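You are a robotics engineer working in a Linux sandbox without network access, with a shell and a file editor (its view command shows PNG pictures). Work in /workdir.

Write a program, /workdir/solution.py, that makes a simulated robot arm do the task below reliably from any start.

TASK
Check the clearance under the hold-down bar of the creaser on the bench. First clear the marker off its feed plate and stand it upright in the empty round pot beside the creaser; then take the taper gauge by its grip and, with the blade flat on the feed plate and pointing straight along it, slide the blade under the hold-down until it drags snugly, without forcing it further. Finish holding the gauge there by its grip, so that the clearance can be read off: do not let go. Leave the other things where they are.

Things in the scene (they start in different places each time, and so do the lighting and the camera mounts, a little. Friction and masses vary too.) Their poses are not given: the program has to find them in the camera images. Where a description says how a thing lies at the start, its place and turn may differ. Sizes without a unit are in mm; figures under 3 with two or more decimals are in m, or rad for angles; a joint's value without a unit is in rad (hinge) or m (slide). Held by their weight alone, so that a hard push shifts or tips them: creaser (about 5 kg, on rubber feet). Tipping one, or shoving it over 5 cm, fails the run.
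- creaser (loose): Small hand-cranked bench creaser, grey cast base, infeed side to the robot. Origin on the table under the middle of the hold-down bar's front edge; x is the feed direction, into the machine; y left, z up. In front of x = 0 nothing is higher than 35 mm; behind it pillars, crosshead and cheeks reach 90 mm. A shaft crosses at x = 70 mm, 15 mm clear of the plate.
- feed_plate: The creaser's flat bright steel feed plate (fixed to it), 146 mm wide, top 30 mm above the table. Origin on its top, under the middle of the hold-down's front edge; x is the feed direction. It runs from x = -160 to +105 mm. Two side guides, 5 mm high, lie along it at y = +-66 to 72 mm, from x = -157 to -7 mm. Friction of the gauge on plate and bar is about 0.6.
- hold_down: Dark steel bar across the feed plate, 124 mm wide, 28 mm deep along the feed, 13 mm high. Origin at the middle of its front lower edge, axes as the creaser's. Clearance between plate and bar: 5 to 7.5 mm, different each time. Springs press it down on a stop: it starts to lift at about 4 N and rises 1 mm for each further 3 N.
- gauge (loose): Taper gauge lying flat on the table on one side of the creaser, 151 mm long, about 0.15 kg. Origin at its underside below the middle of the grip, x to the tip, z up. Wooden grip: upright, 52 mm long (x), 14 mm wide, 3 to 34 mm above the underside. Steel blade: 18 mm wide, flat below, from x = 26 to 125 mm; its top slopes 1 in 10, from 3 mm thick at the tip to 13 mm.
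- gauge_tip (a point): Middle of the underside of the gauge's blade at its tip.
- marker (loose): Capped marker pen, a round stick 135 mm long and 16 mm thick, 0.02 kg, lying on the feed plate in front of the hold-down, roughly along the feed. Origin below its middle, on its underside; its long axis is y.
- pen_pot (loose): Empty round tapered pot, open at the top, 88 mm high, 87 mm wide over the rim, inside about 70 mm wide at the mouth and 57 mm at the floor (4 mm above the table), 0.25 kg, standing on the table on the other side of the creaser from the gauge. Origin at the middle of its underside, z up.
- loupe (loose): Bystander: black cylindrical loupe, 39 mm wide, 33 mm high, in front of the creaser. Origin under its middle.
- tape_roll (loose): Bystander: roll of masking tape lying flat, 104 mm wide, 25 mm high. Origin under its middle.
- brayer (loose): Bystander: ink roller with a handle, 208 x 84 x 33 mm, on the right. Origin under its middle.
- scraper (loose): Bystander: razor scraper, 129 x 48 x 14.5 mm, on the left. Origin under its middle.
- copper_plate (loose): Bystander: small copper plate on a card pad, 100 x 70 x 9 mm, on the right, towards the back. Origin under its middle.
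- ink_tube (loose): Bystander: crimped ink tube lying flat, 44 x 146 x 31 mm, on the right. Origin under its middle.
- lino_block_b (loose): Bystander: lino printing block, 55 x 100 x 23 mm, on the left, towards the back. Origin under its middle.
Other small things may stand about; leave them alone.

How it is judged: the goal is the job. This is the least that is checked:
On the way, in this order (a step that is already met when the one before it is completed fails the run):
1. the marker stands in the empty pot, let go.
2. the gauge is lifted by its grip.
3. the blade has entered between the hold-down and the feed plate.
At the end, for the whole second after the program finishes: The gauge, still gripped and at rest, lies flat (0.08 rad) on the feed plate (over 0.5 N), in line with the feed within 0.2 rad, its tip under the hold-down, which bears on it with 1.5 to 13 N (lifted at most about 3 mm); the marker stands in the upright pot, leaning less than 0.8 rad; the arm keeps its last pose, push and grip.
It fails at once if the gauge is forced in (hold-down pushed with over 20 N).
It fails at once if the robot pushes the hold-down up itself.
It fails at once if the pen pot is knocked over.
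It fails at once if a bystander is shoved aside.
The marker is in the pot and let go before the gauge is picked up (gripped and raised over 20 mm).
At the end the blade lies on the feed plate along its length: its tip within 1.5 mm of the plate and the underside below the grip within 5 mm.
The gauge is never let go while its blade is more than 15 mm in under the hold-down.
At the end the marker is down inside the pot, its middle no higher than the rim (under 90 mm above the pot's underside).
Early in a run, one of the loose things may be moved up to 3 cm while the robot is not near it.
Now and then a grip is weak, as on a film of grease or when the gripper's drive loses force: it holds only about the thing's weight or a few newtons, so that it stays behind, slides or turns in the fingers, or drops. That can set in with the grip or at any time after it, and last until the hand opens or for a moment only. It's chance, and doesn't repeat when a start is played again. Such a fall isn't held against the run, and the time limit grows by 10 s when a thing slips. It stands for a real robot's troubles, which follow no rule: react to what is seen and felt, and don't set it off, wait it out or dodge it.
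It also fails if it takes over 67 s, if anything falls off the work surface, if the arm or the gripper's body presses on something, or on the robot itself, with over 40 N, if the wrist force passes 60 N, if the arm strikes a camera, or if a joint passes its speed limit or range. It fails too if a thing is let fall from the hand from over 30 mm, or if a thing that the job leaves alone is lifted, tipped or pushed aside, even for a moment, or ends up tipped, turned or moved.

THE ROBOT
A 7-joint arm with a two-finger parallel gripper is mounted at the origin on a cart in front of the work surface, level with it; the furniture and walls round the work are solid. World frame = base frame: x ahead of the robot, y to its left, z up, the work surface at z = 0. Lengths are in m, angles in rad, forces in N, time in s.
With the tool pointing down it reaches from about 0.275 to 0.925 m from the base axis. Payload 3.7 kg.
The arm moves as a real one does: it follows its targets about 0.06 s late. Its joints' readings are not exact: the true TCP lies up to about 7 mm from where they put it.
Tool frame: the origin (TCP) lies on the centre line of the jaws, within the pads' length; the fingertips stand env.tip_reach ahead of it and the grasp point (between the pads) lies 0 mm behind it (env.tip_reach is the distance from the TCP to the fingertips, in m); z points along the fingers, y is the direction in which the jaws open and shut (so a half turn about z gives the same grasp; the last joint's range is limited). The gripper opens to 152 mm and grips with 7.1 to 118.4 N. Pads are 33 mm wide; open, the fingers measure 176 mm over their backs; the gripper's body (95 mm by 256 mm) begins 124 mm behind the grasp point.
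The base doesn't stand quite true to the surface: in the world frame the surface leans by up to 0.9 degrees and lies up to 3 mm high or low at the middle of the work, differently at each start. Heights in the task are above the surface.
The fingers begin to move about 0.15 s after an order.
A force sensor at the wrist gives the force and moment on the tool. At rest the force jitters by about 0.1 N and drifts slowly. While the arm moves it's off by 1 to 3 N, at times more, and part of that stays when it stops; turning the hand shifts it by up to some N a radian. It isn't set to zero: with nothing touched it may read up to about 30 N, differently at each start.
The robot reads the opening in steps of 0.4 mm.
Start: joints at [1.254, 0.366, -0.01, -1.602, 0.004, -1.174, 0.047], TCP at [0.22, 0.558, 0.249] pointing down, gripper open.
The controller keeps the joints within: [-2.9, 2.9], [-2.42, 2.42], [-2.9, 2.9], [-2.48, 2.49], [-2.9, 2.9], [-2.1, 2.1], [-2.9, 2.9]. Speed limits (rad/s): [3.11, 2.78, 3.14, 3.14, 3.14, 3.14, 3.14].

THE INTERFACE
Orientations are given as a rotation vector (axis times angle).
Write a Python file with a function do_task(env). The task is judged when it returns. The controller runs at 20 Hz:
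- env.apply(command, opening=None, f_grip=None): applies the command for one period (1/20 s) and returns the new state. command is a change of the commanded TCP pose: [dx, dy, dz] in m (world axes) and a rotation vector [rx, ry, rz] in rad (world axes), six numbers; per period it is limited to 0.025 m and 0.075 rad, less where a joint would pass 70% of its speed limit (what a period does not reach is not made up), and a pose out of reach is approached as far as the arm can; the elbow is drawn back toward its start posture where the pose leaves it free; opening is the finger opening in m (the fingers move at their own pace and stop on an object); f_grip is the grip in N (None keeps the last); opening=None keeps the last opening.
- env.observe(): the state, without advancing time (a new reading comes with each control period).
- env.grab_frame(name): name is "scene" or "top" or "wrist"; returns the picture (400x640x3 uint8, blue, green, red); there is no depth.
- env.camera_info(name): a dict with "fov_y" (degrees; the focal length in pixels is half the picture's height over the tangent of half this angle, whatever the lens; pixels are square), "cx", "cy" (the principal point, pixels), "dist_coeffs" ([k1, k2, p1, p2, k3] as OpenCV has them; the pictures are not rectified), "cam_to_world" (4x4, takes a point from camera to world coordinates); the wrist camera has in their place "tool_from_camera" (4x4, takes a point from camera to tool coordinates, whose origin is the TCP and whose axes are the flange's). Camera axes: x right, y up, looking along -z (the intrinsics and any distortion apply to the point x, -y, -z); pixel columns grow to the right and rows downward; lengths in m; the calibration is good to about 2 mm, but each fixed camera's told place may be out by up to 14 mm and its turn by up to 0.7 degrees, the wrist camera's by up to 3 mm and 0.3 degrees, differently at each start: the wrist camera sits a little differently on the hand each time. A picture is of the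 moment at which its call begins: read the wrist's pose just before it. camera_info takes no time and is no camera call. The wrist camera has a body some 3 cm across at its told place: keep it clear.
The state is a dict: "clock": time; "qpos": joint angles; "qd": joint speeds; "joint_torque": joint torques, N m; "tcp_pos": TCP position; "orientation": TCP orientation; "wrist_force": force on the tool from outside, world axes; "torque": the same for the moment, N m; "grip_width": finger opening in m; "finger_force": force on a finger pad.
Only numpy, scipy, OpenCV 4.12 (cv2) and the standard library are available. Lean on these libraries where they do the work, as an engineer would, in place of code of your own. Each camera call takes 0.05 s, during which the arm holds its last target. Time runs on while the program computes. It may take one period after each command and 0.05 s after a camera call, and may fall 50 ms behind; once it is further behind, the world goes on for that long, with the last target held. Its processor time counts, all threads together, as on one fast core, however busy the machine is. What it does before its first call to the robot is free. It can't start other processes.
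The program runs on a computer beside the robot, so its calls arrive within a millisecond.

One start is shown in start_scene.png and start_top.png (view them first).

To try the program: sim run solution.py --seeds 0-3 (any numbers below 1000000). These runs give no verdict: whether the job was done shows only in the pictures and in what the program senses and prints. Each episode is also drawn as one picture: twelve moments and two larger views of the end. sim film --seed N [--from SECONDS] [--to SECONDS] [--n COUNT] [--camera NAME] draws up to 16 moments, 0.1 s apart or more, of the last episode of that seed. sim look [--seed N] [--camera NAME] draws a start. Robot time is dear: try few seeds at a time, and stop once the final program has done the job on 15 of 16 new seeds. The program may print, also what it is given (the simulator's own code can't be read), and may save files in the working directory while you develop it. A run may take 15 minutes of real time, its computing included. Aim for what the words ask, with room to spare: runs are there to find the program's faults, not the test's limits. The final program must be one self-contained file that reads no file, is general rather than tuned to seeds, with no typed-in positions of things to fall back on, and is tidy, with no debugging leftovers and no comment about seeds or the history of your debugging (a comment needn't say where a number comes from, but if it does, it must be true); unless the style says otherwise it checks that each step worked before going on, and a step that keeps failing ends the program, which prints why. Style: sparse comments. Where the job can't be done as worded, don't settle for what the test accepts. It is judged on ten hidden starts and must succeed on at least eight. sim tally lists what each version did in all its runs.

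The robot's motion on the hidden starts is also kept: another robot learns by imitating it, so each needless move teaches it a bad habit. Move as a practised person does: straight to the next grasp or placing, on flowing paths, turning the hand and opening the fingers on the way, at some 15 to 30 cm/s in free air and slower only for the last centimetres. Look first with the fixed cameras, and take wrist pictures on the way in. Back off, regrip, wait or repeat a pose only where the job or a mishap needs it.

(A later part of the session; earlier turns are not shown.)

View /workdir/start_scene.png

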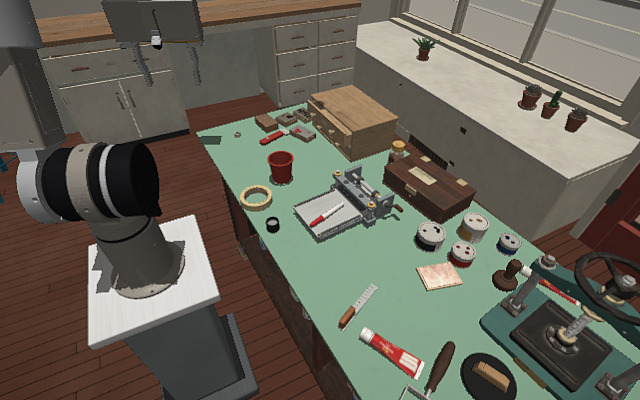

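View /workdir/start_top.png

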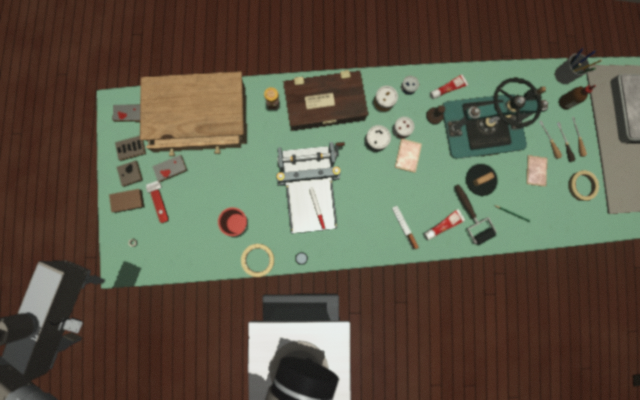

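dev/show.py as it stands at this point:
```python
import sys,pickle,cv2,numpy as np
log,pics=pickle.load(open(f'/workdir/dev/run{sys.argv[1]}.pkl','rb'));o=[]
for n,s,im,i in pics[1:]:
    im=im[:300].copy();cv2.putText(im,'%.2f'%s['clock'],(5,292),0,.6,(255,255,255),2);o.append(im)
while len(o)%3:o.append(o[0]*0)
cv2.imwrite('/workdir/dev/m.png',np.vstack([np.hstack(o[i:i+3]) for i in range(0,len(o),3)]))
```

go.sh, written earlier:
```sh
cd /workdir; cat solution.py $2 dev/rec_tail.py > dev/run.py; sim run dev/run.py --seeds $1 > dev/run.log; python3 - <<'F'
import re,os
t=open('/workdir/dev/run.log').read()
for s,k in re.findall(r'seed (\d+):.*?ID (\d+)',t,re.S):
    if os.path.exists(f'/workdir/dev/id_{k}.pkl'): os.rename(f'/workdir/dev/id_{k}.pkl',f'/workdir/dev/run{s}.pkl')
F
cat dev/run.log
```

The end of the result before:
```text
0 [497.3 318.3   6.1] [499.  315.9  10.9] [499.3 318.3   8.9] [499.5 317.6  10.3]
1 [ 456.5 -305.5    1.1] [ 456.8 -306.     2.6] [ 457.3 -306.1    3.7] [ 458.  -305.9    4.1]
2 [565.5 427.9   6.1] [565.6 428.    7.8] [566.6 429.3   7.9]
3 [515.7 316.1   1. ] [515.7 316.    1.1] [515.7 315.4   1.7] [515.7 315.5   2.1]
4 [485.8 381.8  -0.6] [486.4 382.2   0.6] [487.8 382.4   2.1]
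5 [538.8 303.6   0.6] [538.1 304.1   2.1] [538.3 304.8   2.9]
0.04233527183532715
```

```bash
cd /workdir; cat > dev/brief.sh <<'E'
grep -v '^    x \|^    creaser \[\|^    marker \[\|ID\|drawn\|printed' /workdir/dev/run.log | sed 's/np.float64//g; s/000000*[0-9]*//g; s/(forces smoothed.*limit)//' 
E
bash dev/go.sh 6-11 >/dev/null; bash dev/brief.sh
```

```text
seed 6: ran (21.84 s, 0.34 s of it while the program computed)
  peaks : {'wrist_N': 20.22, 'joint_speed': 0.43}
    redo True False [-0.0009  0.0053 -0.0012 -0.0995  0.    ]
    pot [ 0.5099  0.2261  0.0024 -1.9456] 4.78
    width 0.012804 [0.0005 0.0006 0.001  0.0005 0.0019]
    in hand 0.13 0.11
    pot [ 0.4931  0.2165  0.0061 -1.3647] 6.67
    in hand 0.13 0.111
    pot [ 0.4935  0.2156  0.0071 -1.3299] 7.22
    in hand 0.13 0.111
    pot [ 0.4935  0.2158  0.0068 -1.5188] 7.78
    gauge [ 0.4444 -0.3247  0.0019  0.4856] 12.03
    gauge [ 0.4445 -0.3245 -0.      0.4877] 12.62
    width 0.013968 seat ((0.0235), (0.12375)) [0.0022 0.0025 0.022 ]
    seat 0.0235 0.12375 0.0 False
    seat 0.0235 0.1235 0.00065 False
    slip 0.0 ((-0.6569849961492062), (0.5885951680049418)) -0.38740684623470656
    slip 0.0 ((4.887665869392051), (2.9469123761220293)) -0.3450920521629844
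    slip 0.0 ((7.482918377996263), (2.677853342535267)) -0.3450920521629844
    The gauge drags snugly with its tip 30 mm in.
seed 7: ran (21.28 s, 0.28 s of it while the program computed)
  peaks : {'wrist_N': 51.87, 'joint_speed': 0.35}
    redo True False [-0.0005  0.0031 -0.0014  0.0645  0.    ]
    pot None 4.88
    width 0.012416 [0.0004 0.0007 0.0009 0.0014 0.0019]
    in hand 0.22 0.11
    pot [ 0.396  -0.2177  0.      0.792 ] 6.53
    in hand 0.22 0.11
    pot [ 0.3962 -0.2187  0.      0.8737] 7.03
    in hand 0.22 0.11
    pot [ 0.397  -0.2188  0.0002  1.2072] 7.58
    gauge [ 0.5528  0.2429  0.0005 -0.3948] 11.48
    gauge [ 0.5538  0.2435 -0.0003 -0.4058] 12.13
    width 0.013968 seat ((0.023), (0.12325)) [ 0.0028 -0.0001  0.021 ]
    seat 0.02275 0.12325 0.0 False
    seat 0.02275 0.12325 0.0 False
    seat 0.02275 0.12325 0.0 False
    slip 0.0005 ((0.3133112029112124), (-0.0672006055961194)) -0.36477637787128137
    slip 0.0005 ((2.1958587888589784), (1.9705592252236612)) -0.3205027954964652
    slip 0.00075 ((5.817799832826192), (3.3550715337348986)) -0.3205027954964652
    The gauge drags snugly with its tip 30 mm in.
seed 8: ran (22.34 s, 0.09 s of it while the program computed)
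  peaks : {'wrist_N': 9.02, 'joint_speed': 0.38}
    redo True False [ 0.0005  0.0029 -0.0022  0.0987  0.    ]
    redo True False [-0.0002  0.0025 -0.0004 -0.1076  0.    ]
    pot None 5.29
    width 0.013192 [0.0006 0.0005 0.001  0.0005 0.0021]
    in hand 0.22 0.111
    pot [ 0.5646  0.3176 -0.0009 -1.3662] 7.59
    in hand 0.22 0.111
    pot [ 0.5647  0.3171  0.0006 -1.4547] 8.14
    in hand 0.22 0.111
    pot [ 0.5651  0.3167  0.0015 -1.6221] 8.69
    gauge [ 0.4302 -0.32   -0.0009 -0.1295] 12.99
    gauge [ 0.4304 -0.3168 -0.0042 -0.1628] 13.64
    width 0.013968 seat ((0.02325), (0.12275)) [0.0025 0.0008 0.0227]
    seat 0.023 0.12275 0.0 False
    seat 0.023 0.12275 0.0 False
    slip -0.00025 ((-0.6024838596379826), (0.4817823946417876)) -0.2216061518650887
    slip -0.00025 ((2.7511532411518616), (2.723707314874762)) -0.2216061518650887
    slip 0.00025 ((6.961675933630981), (2.480842481591628)) -0.2216061518650887
    The gauge drags snugly with its tip 31 mm in.
seed 9: ran (21.03 s, 0.18 s of it while the program computed)
  peaks : {'wrist_N': 16.02, 'joint_speed': 0.47}
    pot [ 0.4935  0.2115 -0.0014 -2.1723] 3.83
    width 0.01358 [ 0.0002  0.0012  0.     -0.0027  0.0013]
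    in hand 0.22 0.11
    pot [ 0.4919  0.2129 -0.0007 -0.9643] 5.98
    in hand 0.22 0.111
    pot [ 0.4911  0.2134 -0.0003 -1.1104] 6.48
    in hand 0.22 0.109
    pot [ 0.4909  0.2148 -0.0003 -1.4518] 7.03
    gauge [ 0.3731 -0.301   0.     -0.4298] 10.78
    gauge [ 0.3726 -0.3019 -0.0021 -0.4202] 11.38
    width 0.013968 seat ((0.02275), (0.12275)) [0.0024 0.     0.0228]
    seat 0.02275 0.12275 0.0 False
    seat 0.023 0.12275 0.0 False
    slip 0.00525 ((0.6039515747991209), (-0.6217839339549132)) 0.6039515747991209
    slip 0.006 ((0.40329361942255887), (-0.020602782159558686)) 0.48835563422881945
    slip 0.0065 ((8.351559236012339), (2.4581336026445806)) 0.48835563422881945
    slip 0.00625 ((8.97055885152515), (1.6704154791600585)) 0.48835563422881945
    The gauge drags snugly with its tip 40 mm in.
seed 10: ran (19.96 s, 0.16 s of it while the program computed)
  peaks : {'wrist_N': 14.42, 'joint_speed': 0.37}
    pot [ 0.4321  0.2371  0.0052 -1.5486] 3.61
    width 0.013968 [ 0.0002  0.0009  0.0006 -0.0034  0.0016]
    in hand 0.22 0.11
    pot [ 0.4353  0.2357  0.0104 -0.8798] 5.31
    in hand 0.22 0.111
    pot [ 0.4339  0.2419  0.0059 -0.9412] 5.86
    in hand 0.22 0.111
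    pot [ 0.4358  0.2411  0.007  -1.3446] 6.41
    gauge [ 0.3477 -0.2319 -0.0005 -0.1814] 10.06
    gauge [ 0.347  -0.2315 -0.0039 -0.1862] 10.71
    width 0.013968 seat ((0.02425), (0.123)) [0.0024 0.     0.0228]
    seat 0.02425 0.123 0.0 False
    seat 0.02425 0.123 0.0 False
    slip 0.0 ((0.01595123202438839), (0.3589448087620255)) 0.05140292068274846
    slip 0.0 ((0.04372367218042168), (-0.2024726112067734)) 0.07838066404114566
    slip 0.0 ((8.531723445427748), (2.7323614586036964)) 0.07838066404114566
    The gauge drags snugly with its tip 37 mm in.
seed 11: ran (24.53 s, 0.23 s of it while the program computed)
  peaks : {'wrist_N': 37.87, 'joint_speed': 0.37}
    redo True False [-0.0008  0.0024 -0.0046  0.076  -0.01  ]
    pot [ 0.4424 -0.3501 -0.0008  1.8372] 4.83
    width 0.013192 [0.0006 0.0006 0.0009 0.0007 0.002 ]
    in hand 0.18 0.11
    pot [ 0.4461 -0.3534  0.001   1.0622] 6.88
    in hand 0.18 0.11
    pot [ 0.4471 -0.3552  0.0001  1.173 ] 7.38
    in hand 0.18 0.111
    pot [ 0.4493 -0.3455  0.0047  1.7012] 7.98
    gauge [ 0.5407  0.2931 -0.0092 -0.3703] 12.33
    gauge [ 0.5392  0.2915 -0.0113 -0.3653] 12.93
    width 0.013968 seat ((0.02225), (0.123)) [0.003  0.0003 0.0217]
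    seat 0.022 0.123 0.0 True
    At 14.7 s: the gauge slipped in the fingers.
    gauge [ 0.5389  0.2888 -0.011  -0.3629] 15.13
    gauge [ 0.5388  0.289  -0.0107 -0.3647] 15.23
    width 0.013968 seat ((0.022), (0.1225)) [0.003  0.0005 0.0221]
    seat 0.022 0.12225 0.00065 False
    seat 0.02175 0.1225 0.00065 False
    seat 0.022 0.1225 0.00065 False
    slip 0.00025 ((-0.11671945152767071), (1.2845839727348265)) -0.052718300489816405
    slip 0.0 ((0.04980180186627692), (8.63373099084569)) 0.02049708699710351
    slip 0.0005 ((7.981034566160806), (0.037271744190382705)) 0.02049708699710351
    The gauge drags snugly with its tip 33 mm in.
6 run
```

```bash
cd /workdir; cat > dev/tr.py <<'E'
import pickle,numpy as np,sys
from scipy.spatial.transform import Rotation as Ro
np.set_printoptions(precision=1,suppress=True,linewidth=200)
log,pics=pickle.load(open(f'/workdir/dev/run{sys.argv[1]}.pkl','rb'));F=np.array([l['wrist_force'] for l in log]);F-=np.median(F,0);t=np.array([l['clock'] for l in log])
n=np.linalg.norm(F,axis=1)
if len(sys.argv)>2:a,b=map(float,sys.argv[2:4])
else:a=t[n.argmax()]-.7;b=a+1.3
for l,f in zip(log,F):
    if a<l['clock']<b: print(round(l['clock'],2),l['tcp_pos']*1e3,f,(l['torque']*100).round(0),round(l['grip_width']*1e3,1),round(l['finger_force'],1),l['o'],l['f'])
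E
python3 dev/tr.py 7; echo; python3 dev/tr.py 11 13.4 15.9; echo; python3 dev/tr.py 9 13.3 15.8; awk '/^seed 9:/,/^seed 10/' dev/run.log | grep '^    x ' | head -30; python3 dev/show.py 9
```

View /workdir/dev/m.png

```text
12.78 [557.1 244.1  27.3] [-0.1  0.1  0.5] [-20.  -6. -10.] 41.9 0.0 0.042 20.0
12.83 [557.1 243.7  25.8] [ 0.  -0.1  0.4] [-18.  -4. -11.] 41.9 0.0 0.042 20.0
12.88 [557.2 243.4  24.6] [-0.4 -0.   0.8] [-18.  -5. -11.] 41.9 0.0 0.042 20.0
12.93 [557.1 243.2  23.6] [-0.3 -0.   0.4] [-18.  -6. -12.] 41.9 0.0 0.042 20.0
12.98 [557.1 243.   22.9] [-0.   0.   0.4] [-19.  -5. -11.] 41.9 0.0 0.0 40.0
13.03 [556.9 242.8  22.5] [-0.1 -0.   0.5] [-18.  -5. -12.] 41.9 0.0 0.0 40.0
13.08 [556.8 242.7  22.1] [ 0.  -0.3  0.8] [-19.  -4. -11.] 41.9 0.0 0.0 40.0
13.13 [556.6 242.5  21.7] [-0.2 -0.3  0.8] [-19.  -5. -13.] 37.2 0.0 0.0 40.0
13.18 [556.5 242.4  21.3] [-0.1 -0.2  0.6] [-19.  -5. -13.] 27.9 0.0 0.0 40.0
13.23 [556.3 242.3  20.9] [-0.2 -0.1  0.4] [-19.  -5. -14.] 17.5 0.0 0.0 40.0
13.28 [556.3 242.3  20.7] [-4.5  0.1 22.5] [ -5. 105. -14.] 14.0 40.0 0.0 40.0
13.33 [556.3 242.4  20.7] [-10.7  -0.   40. ] [ -8. 265.  -5.] 14.0 40.0 0.0 40.0
13.43 [556.4 242.3  20.6] [-14.3  -0.6  47. ] [-13. 348. -12.] 14.0 40.0 0.0 40.0
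13.48 [556.7 242.5  20.8] [ 1.1 -0.2 -3.9] [-13. -16. -10.] 14.0 40.0 0.0 40.0
13.53 [556.9 242.4  22.4] [ 2.5  0.4 -3.7] [  2. -32. -10.] 14.0 40.0 0.0 40.0
13.58 [554.9 241.4  26.3] [ 1.6 -0.2 -4.5] [ -9. -14. -11.] 14.0 40.0 0.0 40.0
13.63 [551.6 239.9  32.9] [-0.9 -0.9 -4. ] [-17.   5. -11.] 14.0 40.0 0.0 40.0
13.68 [549.7 238.8  42.2] [-1.3 -1.8 -2. ] [-21.  11. -12.] 14.0 40.0 0.0 40.0
13.73 [549.6 238.3  52.2] [ 0.4 -0.  -1.3] [ -2.  -7. -10.] 14.0 40.0 0.0 40.0
13.83 [550.9 236.8  66.6] [-0.1  0.4 -1.6] [ -6.   0. -11.] 14.0 40.0 0.0 40.0
13.88 [551.8 235.7  71.3] [ 2.1  3.  -0.9] [ 19. -32. -10.] 14.0 40.0 0.0 40.0
13.93 [550.1 231.9  75.6] [ 3.3  2.6 -0.6] [ 13. -42. -11.] 14.0 40.0 0.0 40.0
13.98 [544.2 225.2  78.2] [ 2.2  2.1 -0.3] [  6. -33. -11.] 14.0 40.0 0.0 40.0

13.43 [541.1 292.7  23.6] [ 0.6  0.3 -0.7] [2. 4. 4.] 41.9 0.0 0.042 20.0
13.48 [541.5 292.4  20.8] [-0.1 -0.7 -0.2] [-1.  3.  5.] 41.9 0.0 0.042 20.0
13.53 [541.8 292.1  18.5] [-0.1 -0.5  0.2] [-0.  4.  4.] 41.9 0.0 0.042 20.0
13.58 [542.1 291.8  16.7] [-0.1 -0.4  0.1] [-1.  2.  3.] 41.9 0.0 0.042 20.0
13.63 [542.2 291.6  15.1] [-0.2 -0.5  0.1] [-1.  4.  5.] 41.9 0.0 0.042 20.0
13.68 [542.3 291.4  13.8] [-0.2 -0.2 -0.1] [-1.  3.  4.] 41.9 0.0 0.042 20.0
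13.73 [542.3 291.2  12.8] [ 0.1 -0.   0.2] [-1.  4.  4.] 41.9 0.0 0.042 20.0
13.78 [542.3 291.1  12. ] [-0.   0.3 -0.2] [-2.  4.  4.] 41.9 0.0 0.0 40.0
13.83 [542.3 290.9  11.6] [-0.3 -0.1  0.4] [-2.  5.  5.] 41.9 0.0 0.0 40.0
13.88 [542.2 290.8  11.4] [0.4 0.1 0.1] [-2.  4.  4.] 41.9 0.0 0.0 40.0
13.93 [542.1 290.7  11.1] [-0.1  0.1  0.2] [-1.  5.  4.] 37.2 0.0 0.0 40.0
13.98 [542.1 290.6  10.8] [ 0.3 -0.2  0.1] [-2.  4.  4.] 27.9 0.0 0.0 40.0
14.03 [542.  290.6  10.5] [ 0.3  3.2 -0.1] [ 78. -10.   9.] 17.5 1.3 0.0 40.0
14.08 [542.1 290.7  10.4] [-2.6  0.4 12.9] [-6. 58. -4.] 14.0 40.0 0.0 40.0
14.13 [542.1 290.7  10.4] [-6.1  0.1 25.8] [-23. 167.   5.] 14.0 40.0 0.0 40.0
14.23 [542.3 290.8  10.2] [1.2 0.8 4.6] [-16.   7.   0.] 14.0 39.9 0.0 40.0
14.28 [542.4 290.7  10.1] [-0.6 -0.  -0. ] [-13.  28.   3.] 14.0 8.8 0.0 40.0
14.38 [542.2 290.5  12.1] [ 0.7  0.6 -1.3] [19. -9.  8.] 14.0 6.2 0.0 40.0
14.43 [541.6 290.1  13.8] [-0.3  0.1 -0.9] [10.  0.  6.] 14.0 6.2 0.0 40.0
14.48 [541.4 290.   15.8] [-0.1 -0.1 -0. ] [3. 2. 7.] 14.0 6.2 0.0 40.0
14.53 [541.6 290.1  17.5] [-0.6 -1.6  0.7] [-21.  18.  -0.] 14.0 6.2 0.0 40.0
14.58 [542.  290.4  18.1] [ 0.1 -0.3  0.1] [1. 7. 5.] 14.0 10.0 0.0 10.0
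14.63 [541.8 290.5  17.8] [ 0.9  0.4 -0.3] [ 8. -2.  4.] 14.0 10.0 0.0 10.0
14.68 [541.7 290.6  17.5] [-2.6  0.3 16.7] [-9. 74.  4.] 14.0 10.0 0.0 10.0
14.73 [541.8 290.6  17.1] [-2.7 -0.8 15.8] [-36.  75.   4.] 14.0 10.0 0.0 10.0
14.78 [541.9 290.6  16.8] [-2.4 -0.7 15.6] [-35.  76.   3.] 14.0 10.0 0.0 10.0
14.83 [542.  290.5  16.5] [-2.6 -0.7 15.6] [-37.  73.   5.] 14.0 10.0 0.0 10.0
14.88 [542.1 290.5  16.3] [-2.4 -0.5 15.8] [-37.  68.   6.] 14.0 10.0 0.042 10.0
14.93 [542.1 290.5  16.1] [-2.  -0.7 15.9] [-34.  63.   5.] 14.0 10.0 0.042 10.0
14.98 [542.1 290.4  15.9] [-1.9 -0.6 15.8] [-33.  59.   4.] 14.0 10.0 0.042 10.0
15.03 [542.1 290.7  15.5] [0.  0.1 1.1] [1. 2. 7.] 19.0 0.0 0.042 10.0
15.08 [542.  290.8  15.1] [-0.3  0.   0.6] [-0.  6.  5.] 27.9 0.0 0.042 10.0
15.13 [542.  290.9  14.8] [-0.  -0.1  0.3] [-2.  4.  4.] 36.9 0.0 0.042 10.0
15.23 [542.2 291.   14.5] [0.1 1.  0.8] [10.  2.  4.] 41.5 0.0 0.042 10.0
15.33 [541.8 289.3  13.8] [0.2 0.3 0.2] [3. 5. 4.] 41.9 0.0 0.042 10.0
15.38 [541.7 288.4  13.3] [-0.2 -0.2  0.1] [-5.  4.  6.] 41.9 0.0 0.042 10.0
15.43 [541.8 287.9  12.8] [-0.1 -0.7  0.1] [-6.  3.  4.] 41.9 0.0 0.042 10.0
15.48 [541.9 287.9  12.5] [-0.  -0.2 -0. ] [-1.  4.  5.] 41.9 0.0 0.042 10.0
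15.53 [541.9 288.   12.4] [0.1 0.  0.3] [-1.  3.  5.] 41.9 0.0 0.042 10.0
15.58 [541.9 288.2  12.2] [0.  0.2 0.4] [-1.  4.  4.] 41.9 0.0 0.0 40.0
15.63 [541.8 288.2  12.1] [0.4 0.2 0.4] [-1.  4.  2.] 41.9 0.0 0.0 40.0
15.68 [541.8 288.3  12. ] [0.4 0.2 0.3] [-0.  5.  4.] 41.9 0.0 0.0 40.0
15.73 [541.7 288.3  11.8] [ 0.2 -0.1  0.6] [-2.  4.  4.] 37.2 0.0 0.0 40.0
15.78 [541.7 288.2  11.7] [ 0.2 -0.4  0.2] [-3.  4.  4.] 27.9 0.0 0.0 40.0
15.83 [541.7 288.2  11.5] [0.6 2.2 0. ] [58. -6.  1.] 17.5 0.9 0.0 40.0
15.88 [541.7 288.3  11.5] [-1.2 -0.1  6.6] [-1. 27.  2.] 14.0 40.0 0.0 40.0

13.33 [ 385.3 -276.6   77.1] [ 0.2 -4.7  0.6] [-44. -13.  11.] 14.0 40.0 0.0 40.0
13.38 [ 388.3 -265.7   77.6] [-0.1 -1.6 -1.1] [-22.  -7.  12.] 14.0 40.0 0.0 40.0
13.43 [ 390.7 -253.3   77.3] [-2.1 -0.1 -1.3] [-7. -4. 12.] 14.0 40.0 0.0 40.0
13.48 [ 393.1 -240.8   77. ] [-1.   1.8 -2.3] [-2. -2. 11.] 14.0 40.0 0.0 40.0
13.53 [ 396.1 -228.8   76.7] [-0.3  1.5 -1. ] [-1. -4. 12.] 14.0 40.0 0.0 40.0
13.58 [ 399.4 -217.3   76.6] [-0.1  0.9 -2.4] [-6. -7. 12.] 14.0 40.0 0.0 40.0
13.63 [ 402.7 -205.9   76.5] [ 0.6  0.2 -1.3] [-6. -8. 11.] 14.0 40.0 0.0 40.0
13.68 [ 405.9 -194.5   76.4] [ 0.3  0.  -1.5] [-5. -8. 12.] 14.0 40.0 0.0 40.0
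13.73 [ 409.1 -183.1   76.3] [ 0.6  0.7 -1.2] [-6. -9. 11.] 14.0 40.0 0.0 40.0
13.78 [ 412.3 -171.7   76.1] [ 0.  0. -1.] [ -4. -10.  11.] 14.0 40.0 0.0 40.0
13.83 [ 415.4 -160.4   76. ] [ 0.2  0.5 -2. ] [ -3. -10.  13.] 14.0 40.0 0.0 40.0
13.88 [ 418.6 -149.    75.9] [ 0.   0.  -0.6] [-4. -7. 11.] 14.0 40.0 0.0 40.0
13.98 [ 423.3 -132.6   75.7] [-0.3 -3.1 -0.7] [-37.   2.  11.] 14.0 40.0 0.0 40.0
14.03 [ 424.8 -126.1   75.5] [-0.6 -3.2 -0.8] [-55.  -2.  10.] 14.0 40.0 0.0 40.0
14.08 [ 427.3 -115.5   75.4] [-1.  -0.7  0.3] [-26. -11.  11.] 14.0 40.0 0.0 40.0
14.13 [ 429.8 -103.    75.2] [ 0.7 -0.  -0.4] [ -8. -23.  12.] 14.0 40.0 0.0 40.0
14.18 [431.8 -90.   74.6] [ 0.7  1.4 -0.9] [ 14. -26.  11.] 14.0 40.0 0.0 40.0
14.23 [432.9 -78.2  73.6] [-0.   1.5 -1.1] [ 26. -26.  12.] 14.0 40.0 0.0 40.0
14.28 [433.  -68.7  72.6] [ 0.3  2.7 -2.1] [ 31. -17.  12.] 14.0 40.0 0.0 40.0
14.33 [432.8 -61.5  71.7] [ 0.3  2.8 -1.3] [ 32. -11.  11.] 14.0 40.0 0.0 40.0
14.38 [432.8 -56.2  71. ] [ 0.7 -0.6 -2.1] [ -6. -12.  11.] 14.0 15.0 0.0 15.0
14.43 [432.9 -50.7  70.2] [ 1.  -1.4 -1.1] [-18. -14.  11.] 14.0 15.0 0.0 15.0
14.48 [433.1 -44.2  69.5] [-0.4  0.6 -1.9] [ 3. -6. 10.] 14.0 15.0 0.0 15.0
14.53 [433.8 -37.9  69. ] [ 0.5  2.2 -2. ] [17. -0. 12.] 14.0 15.0 0.0 15.0
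14.58 [435.3 -32.9  68.5] [1.5 1.4 0.2] [ 21. -26.  11.] 14.0 15.0 0.0 15.0
14.63 [435.8 -29.8  66.8] [1.4 2.4 0. ] [ 27. -25.  12.] 14.0 15.0 0.0 15.0
14.68 [434.9 -28.9  64. ] [-1.5  1.2 -1.9] [15.  8. 12.] 14.0 15.0 0.0 15.0
14.73 [435.1 -29.1  61.5] [-0.9  0.7 -2.2] [ 5.  3. 10.] 14.0 15.0 0.0 15.0
14.78 [437.  -29.5  59.6] [ 0.3  0.  -2. ] [ -2. -11.   9.] 14.0 15.0 0.0 15.0
14.83 [439.3 -29.8  58.3] [ 0.9 -0.5 -1.5] [ -4. -25.  11.] 14.0 15.0 0.0 15.0
14.88 [440.8 -30.   57.7] [ 0.  -0.2 -1.3] [ -4. -13.  10.] 14.0 15.0 0.0 15.0
14.93 [442.2 -30.1  57.5] [ 0.2 -0.1 -1.4] [ -4. -10.  10.] 14.0 15.0 0.0 15.0
14.98 [444.  -30.   57.4] [ 0.5  0.3 -1.4] [ -3. -12.  10.] 14.0 15.0 0.0 15.0
15.03 [445.7 -29.8  57.1] [ 0.7  0.4 -1.5] [ -4. -13.  10.] 14.0 15.0 0.0 15.0
15.08 [447.4 -29.5  56.8] [ 0.   0.7 -1.8] [ -4. -14.  10.] 14.0 15.0 0.0 15.0
15.13 [448.8 -29.3  56.4] [ 0.3  0.1 -1. ] [ -3. -13.  11.] 14.0 15.0 0.0 15.0
15.18 [450.2 -29.   55.9] [ 0.3  0.1 -1.1] [ -4. -13.  10.] 14.0 15.0 0.0 15.0
15.23 [451.6 -28.8  55.4] [-0.2 -0.  -1.5] [ -2. -13.  10.] 14.0 15.0 0.0 15.0
15.28 [452.9 -28.6  54.9] [ 0.6 -0.1 -1.6] [ -3. -12.  11.] 14.0 15.0 0.0 15.0
15.33 [454.2 -28.4  54.5] [-0.2 -0.2 -1.7] [ -4. -11.  12.] 14.0 15.0 0.0 15.0
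15.38 [455.5 -28.2  54. ] [-0.  -0.3 -2.1] [ -3. -11.  10.] 14.0 15.0 0.0 15.0
15.43 [456.8 -28.   53.6] [ 0.  -0.3 -1.9] [ -3. -11.  11.] 14.0 15.0 0.0 15.0
15.48 [458.1 -27.8  53.1] [-0.1 -0.1 -1.4] [ -4. -13.  10.] 14.0 15.0 0.0 15.0
15.53 [459.4 -27.7  52.7] [ 0.  -0.  -1.4] [ -3. -10.  10.] 14.0 15.0 0.0 15.0
15.58 [460.7 -27.5  52.2] [-0.   0.1 -1.1] [ -3. -13.  12.] 14.0 15.0 0.0 15.0
15.63 [462.  -27.4  51.8] [ 0.1 -0.2 -1. ] [ -2. -12.  10.] 14.0 15.0 0.0 15.0
15.68 [463.3 -27.2  51.3] [ 0.   0.2 -1.4] [ -5. -11.  11.] 14.0 15.0 0.0 15.0
15.73 [464.8 -27.1  51. ] [ 0.1  0.  -1.3] [ -4. -11.  10.] 14.0 15.0 0.0 15.0
15.78 [466.2 -27.   50.8] [ 0.4  0.  -1. ] [ -3. -21.  10.] 14.0 15.0 0.0 15.0
    x -54.0 tip -57.6 h 6.0 0.5 p 0.022 -0.3 0.0 False
    x -52.8 tip -56.2 h 5.5 0.3 p 0.022 -0.1 -0.4 False
    x -51.6 tip -54.7 h 5.1 0.5 p 0.022 -0.2 0.0 False
    x -50.4 tip -53.0 h 4.7 0.9 p 0.022 -0.2 -0.2 False
    x -49.2 tip -51.2 h 4.2 1.1 p 0.022 -0.3 -0.1 False
    x -48.0 tip -49.6 h 3.8 1.2 p 0.022 -0.6 -0.2 False
    x -46.8 tip -48.0 h 3.3 1.2 p 0.022 0.2 0.0 False
    x -45.6 tip -46.6 h 2.9 1.2 p 0.022 0.1 -0.0 False
    x -44.4 tip -45.3 h 2.4 1.2 p 0.022 -0.3 0.0 False
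    x -43.2 tip -43.9 h 2.0 1.1 p 0.022 -0.4 0.0 False
    x -42.0 tip -42.6 h 1.5 1.1 p 0.022 -0.5 0.0 False
    x -40.8 tip -41.3 h 1.1 1.1 p 0.022 -0.9 0.8 False
    x -39.6 tip -40.0 h 0.6 1.1 p 0.022 -0.7 0.5 False
    x -38.4 tip -38.7 h 0.2 1.1 p 0.022 -0.2 0.2 False
    x -37.2 tip -37.3 h -0.3 1.1 p 0.022 -0.2 0.0 False
    x -36.0 tip -36.0 h -0.7 1.1 p 0.022 0.1 -0.1 False
    x -34.8 tip -34.7 h -1.2 1.1 p 0.022 0.2 -0.1 False
    x -33.6 tip -33.4 h -1.4 0.9 p 0.022 -0.2 -0.2 False
    x -32.4 tip -32.0 h -1.6 0.8 p 0.022 -0.1 -0.1 False
    x -31.2 tip -30.5 h -1.8 0.8 p 0.022 0.2 -0.5 False
    x -30.0 tip -29.6 h -2.0 0.8 p 0.022 0.3 -0.5 False
    x -28.8 tip -28.8 h -2.2 0.9 p 0.022 0.3 -0.1 False
    x -27.6 tip -28.0 h -2.4 0.9 p 0.022 2.2 0.1 False
    x -26.4 tip -27.1 h -2.6 0.9 p 0.022 2.5 0.1 False
    x -25.2 tip -26.1 h -2.8 1.0 p 0.022 2.6 0.2 False
    x -24.0 tip -24.9 h -3.0 1.0 p 0.022 2.6 0.5 False
    x -22.8 tip -23.6 h -3.2 1.0 p 0.022 2.4 0.2 False
    x -21.6 tip -22.4 h -3.4 1.0 p 0.022 2.4 0.1 False
    x -20.4 tip -21.2 h -3.6 0.9 p 0.022 2.1 0.3 False
    x -19.2 tip -20.0 h -3.8 0.9 p 0.022 2.6 0.1 False
```

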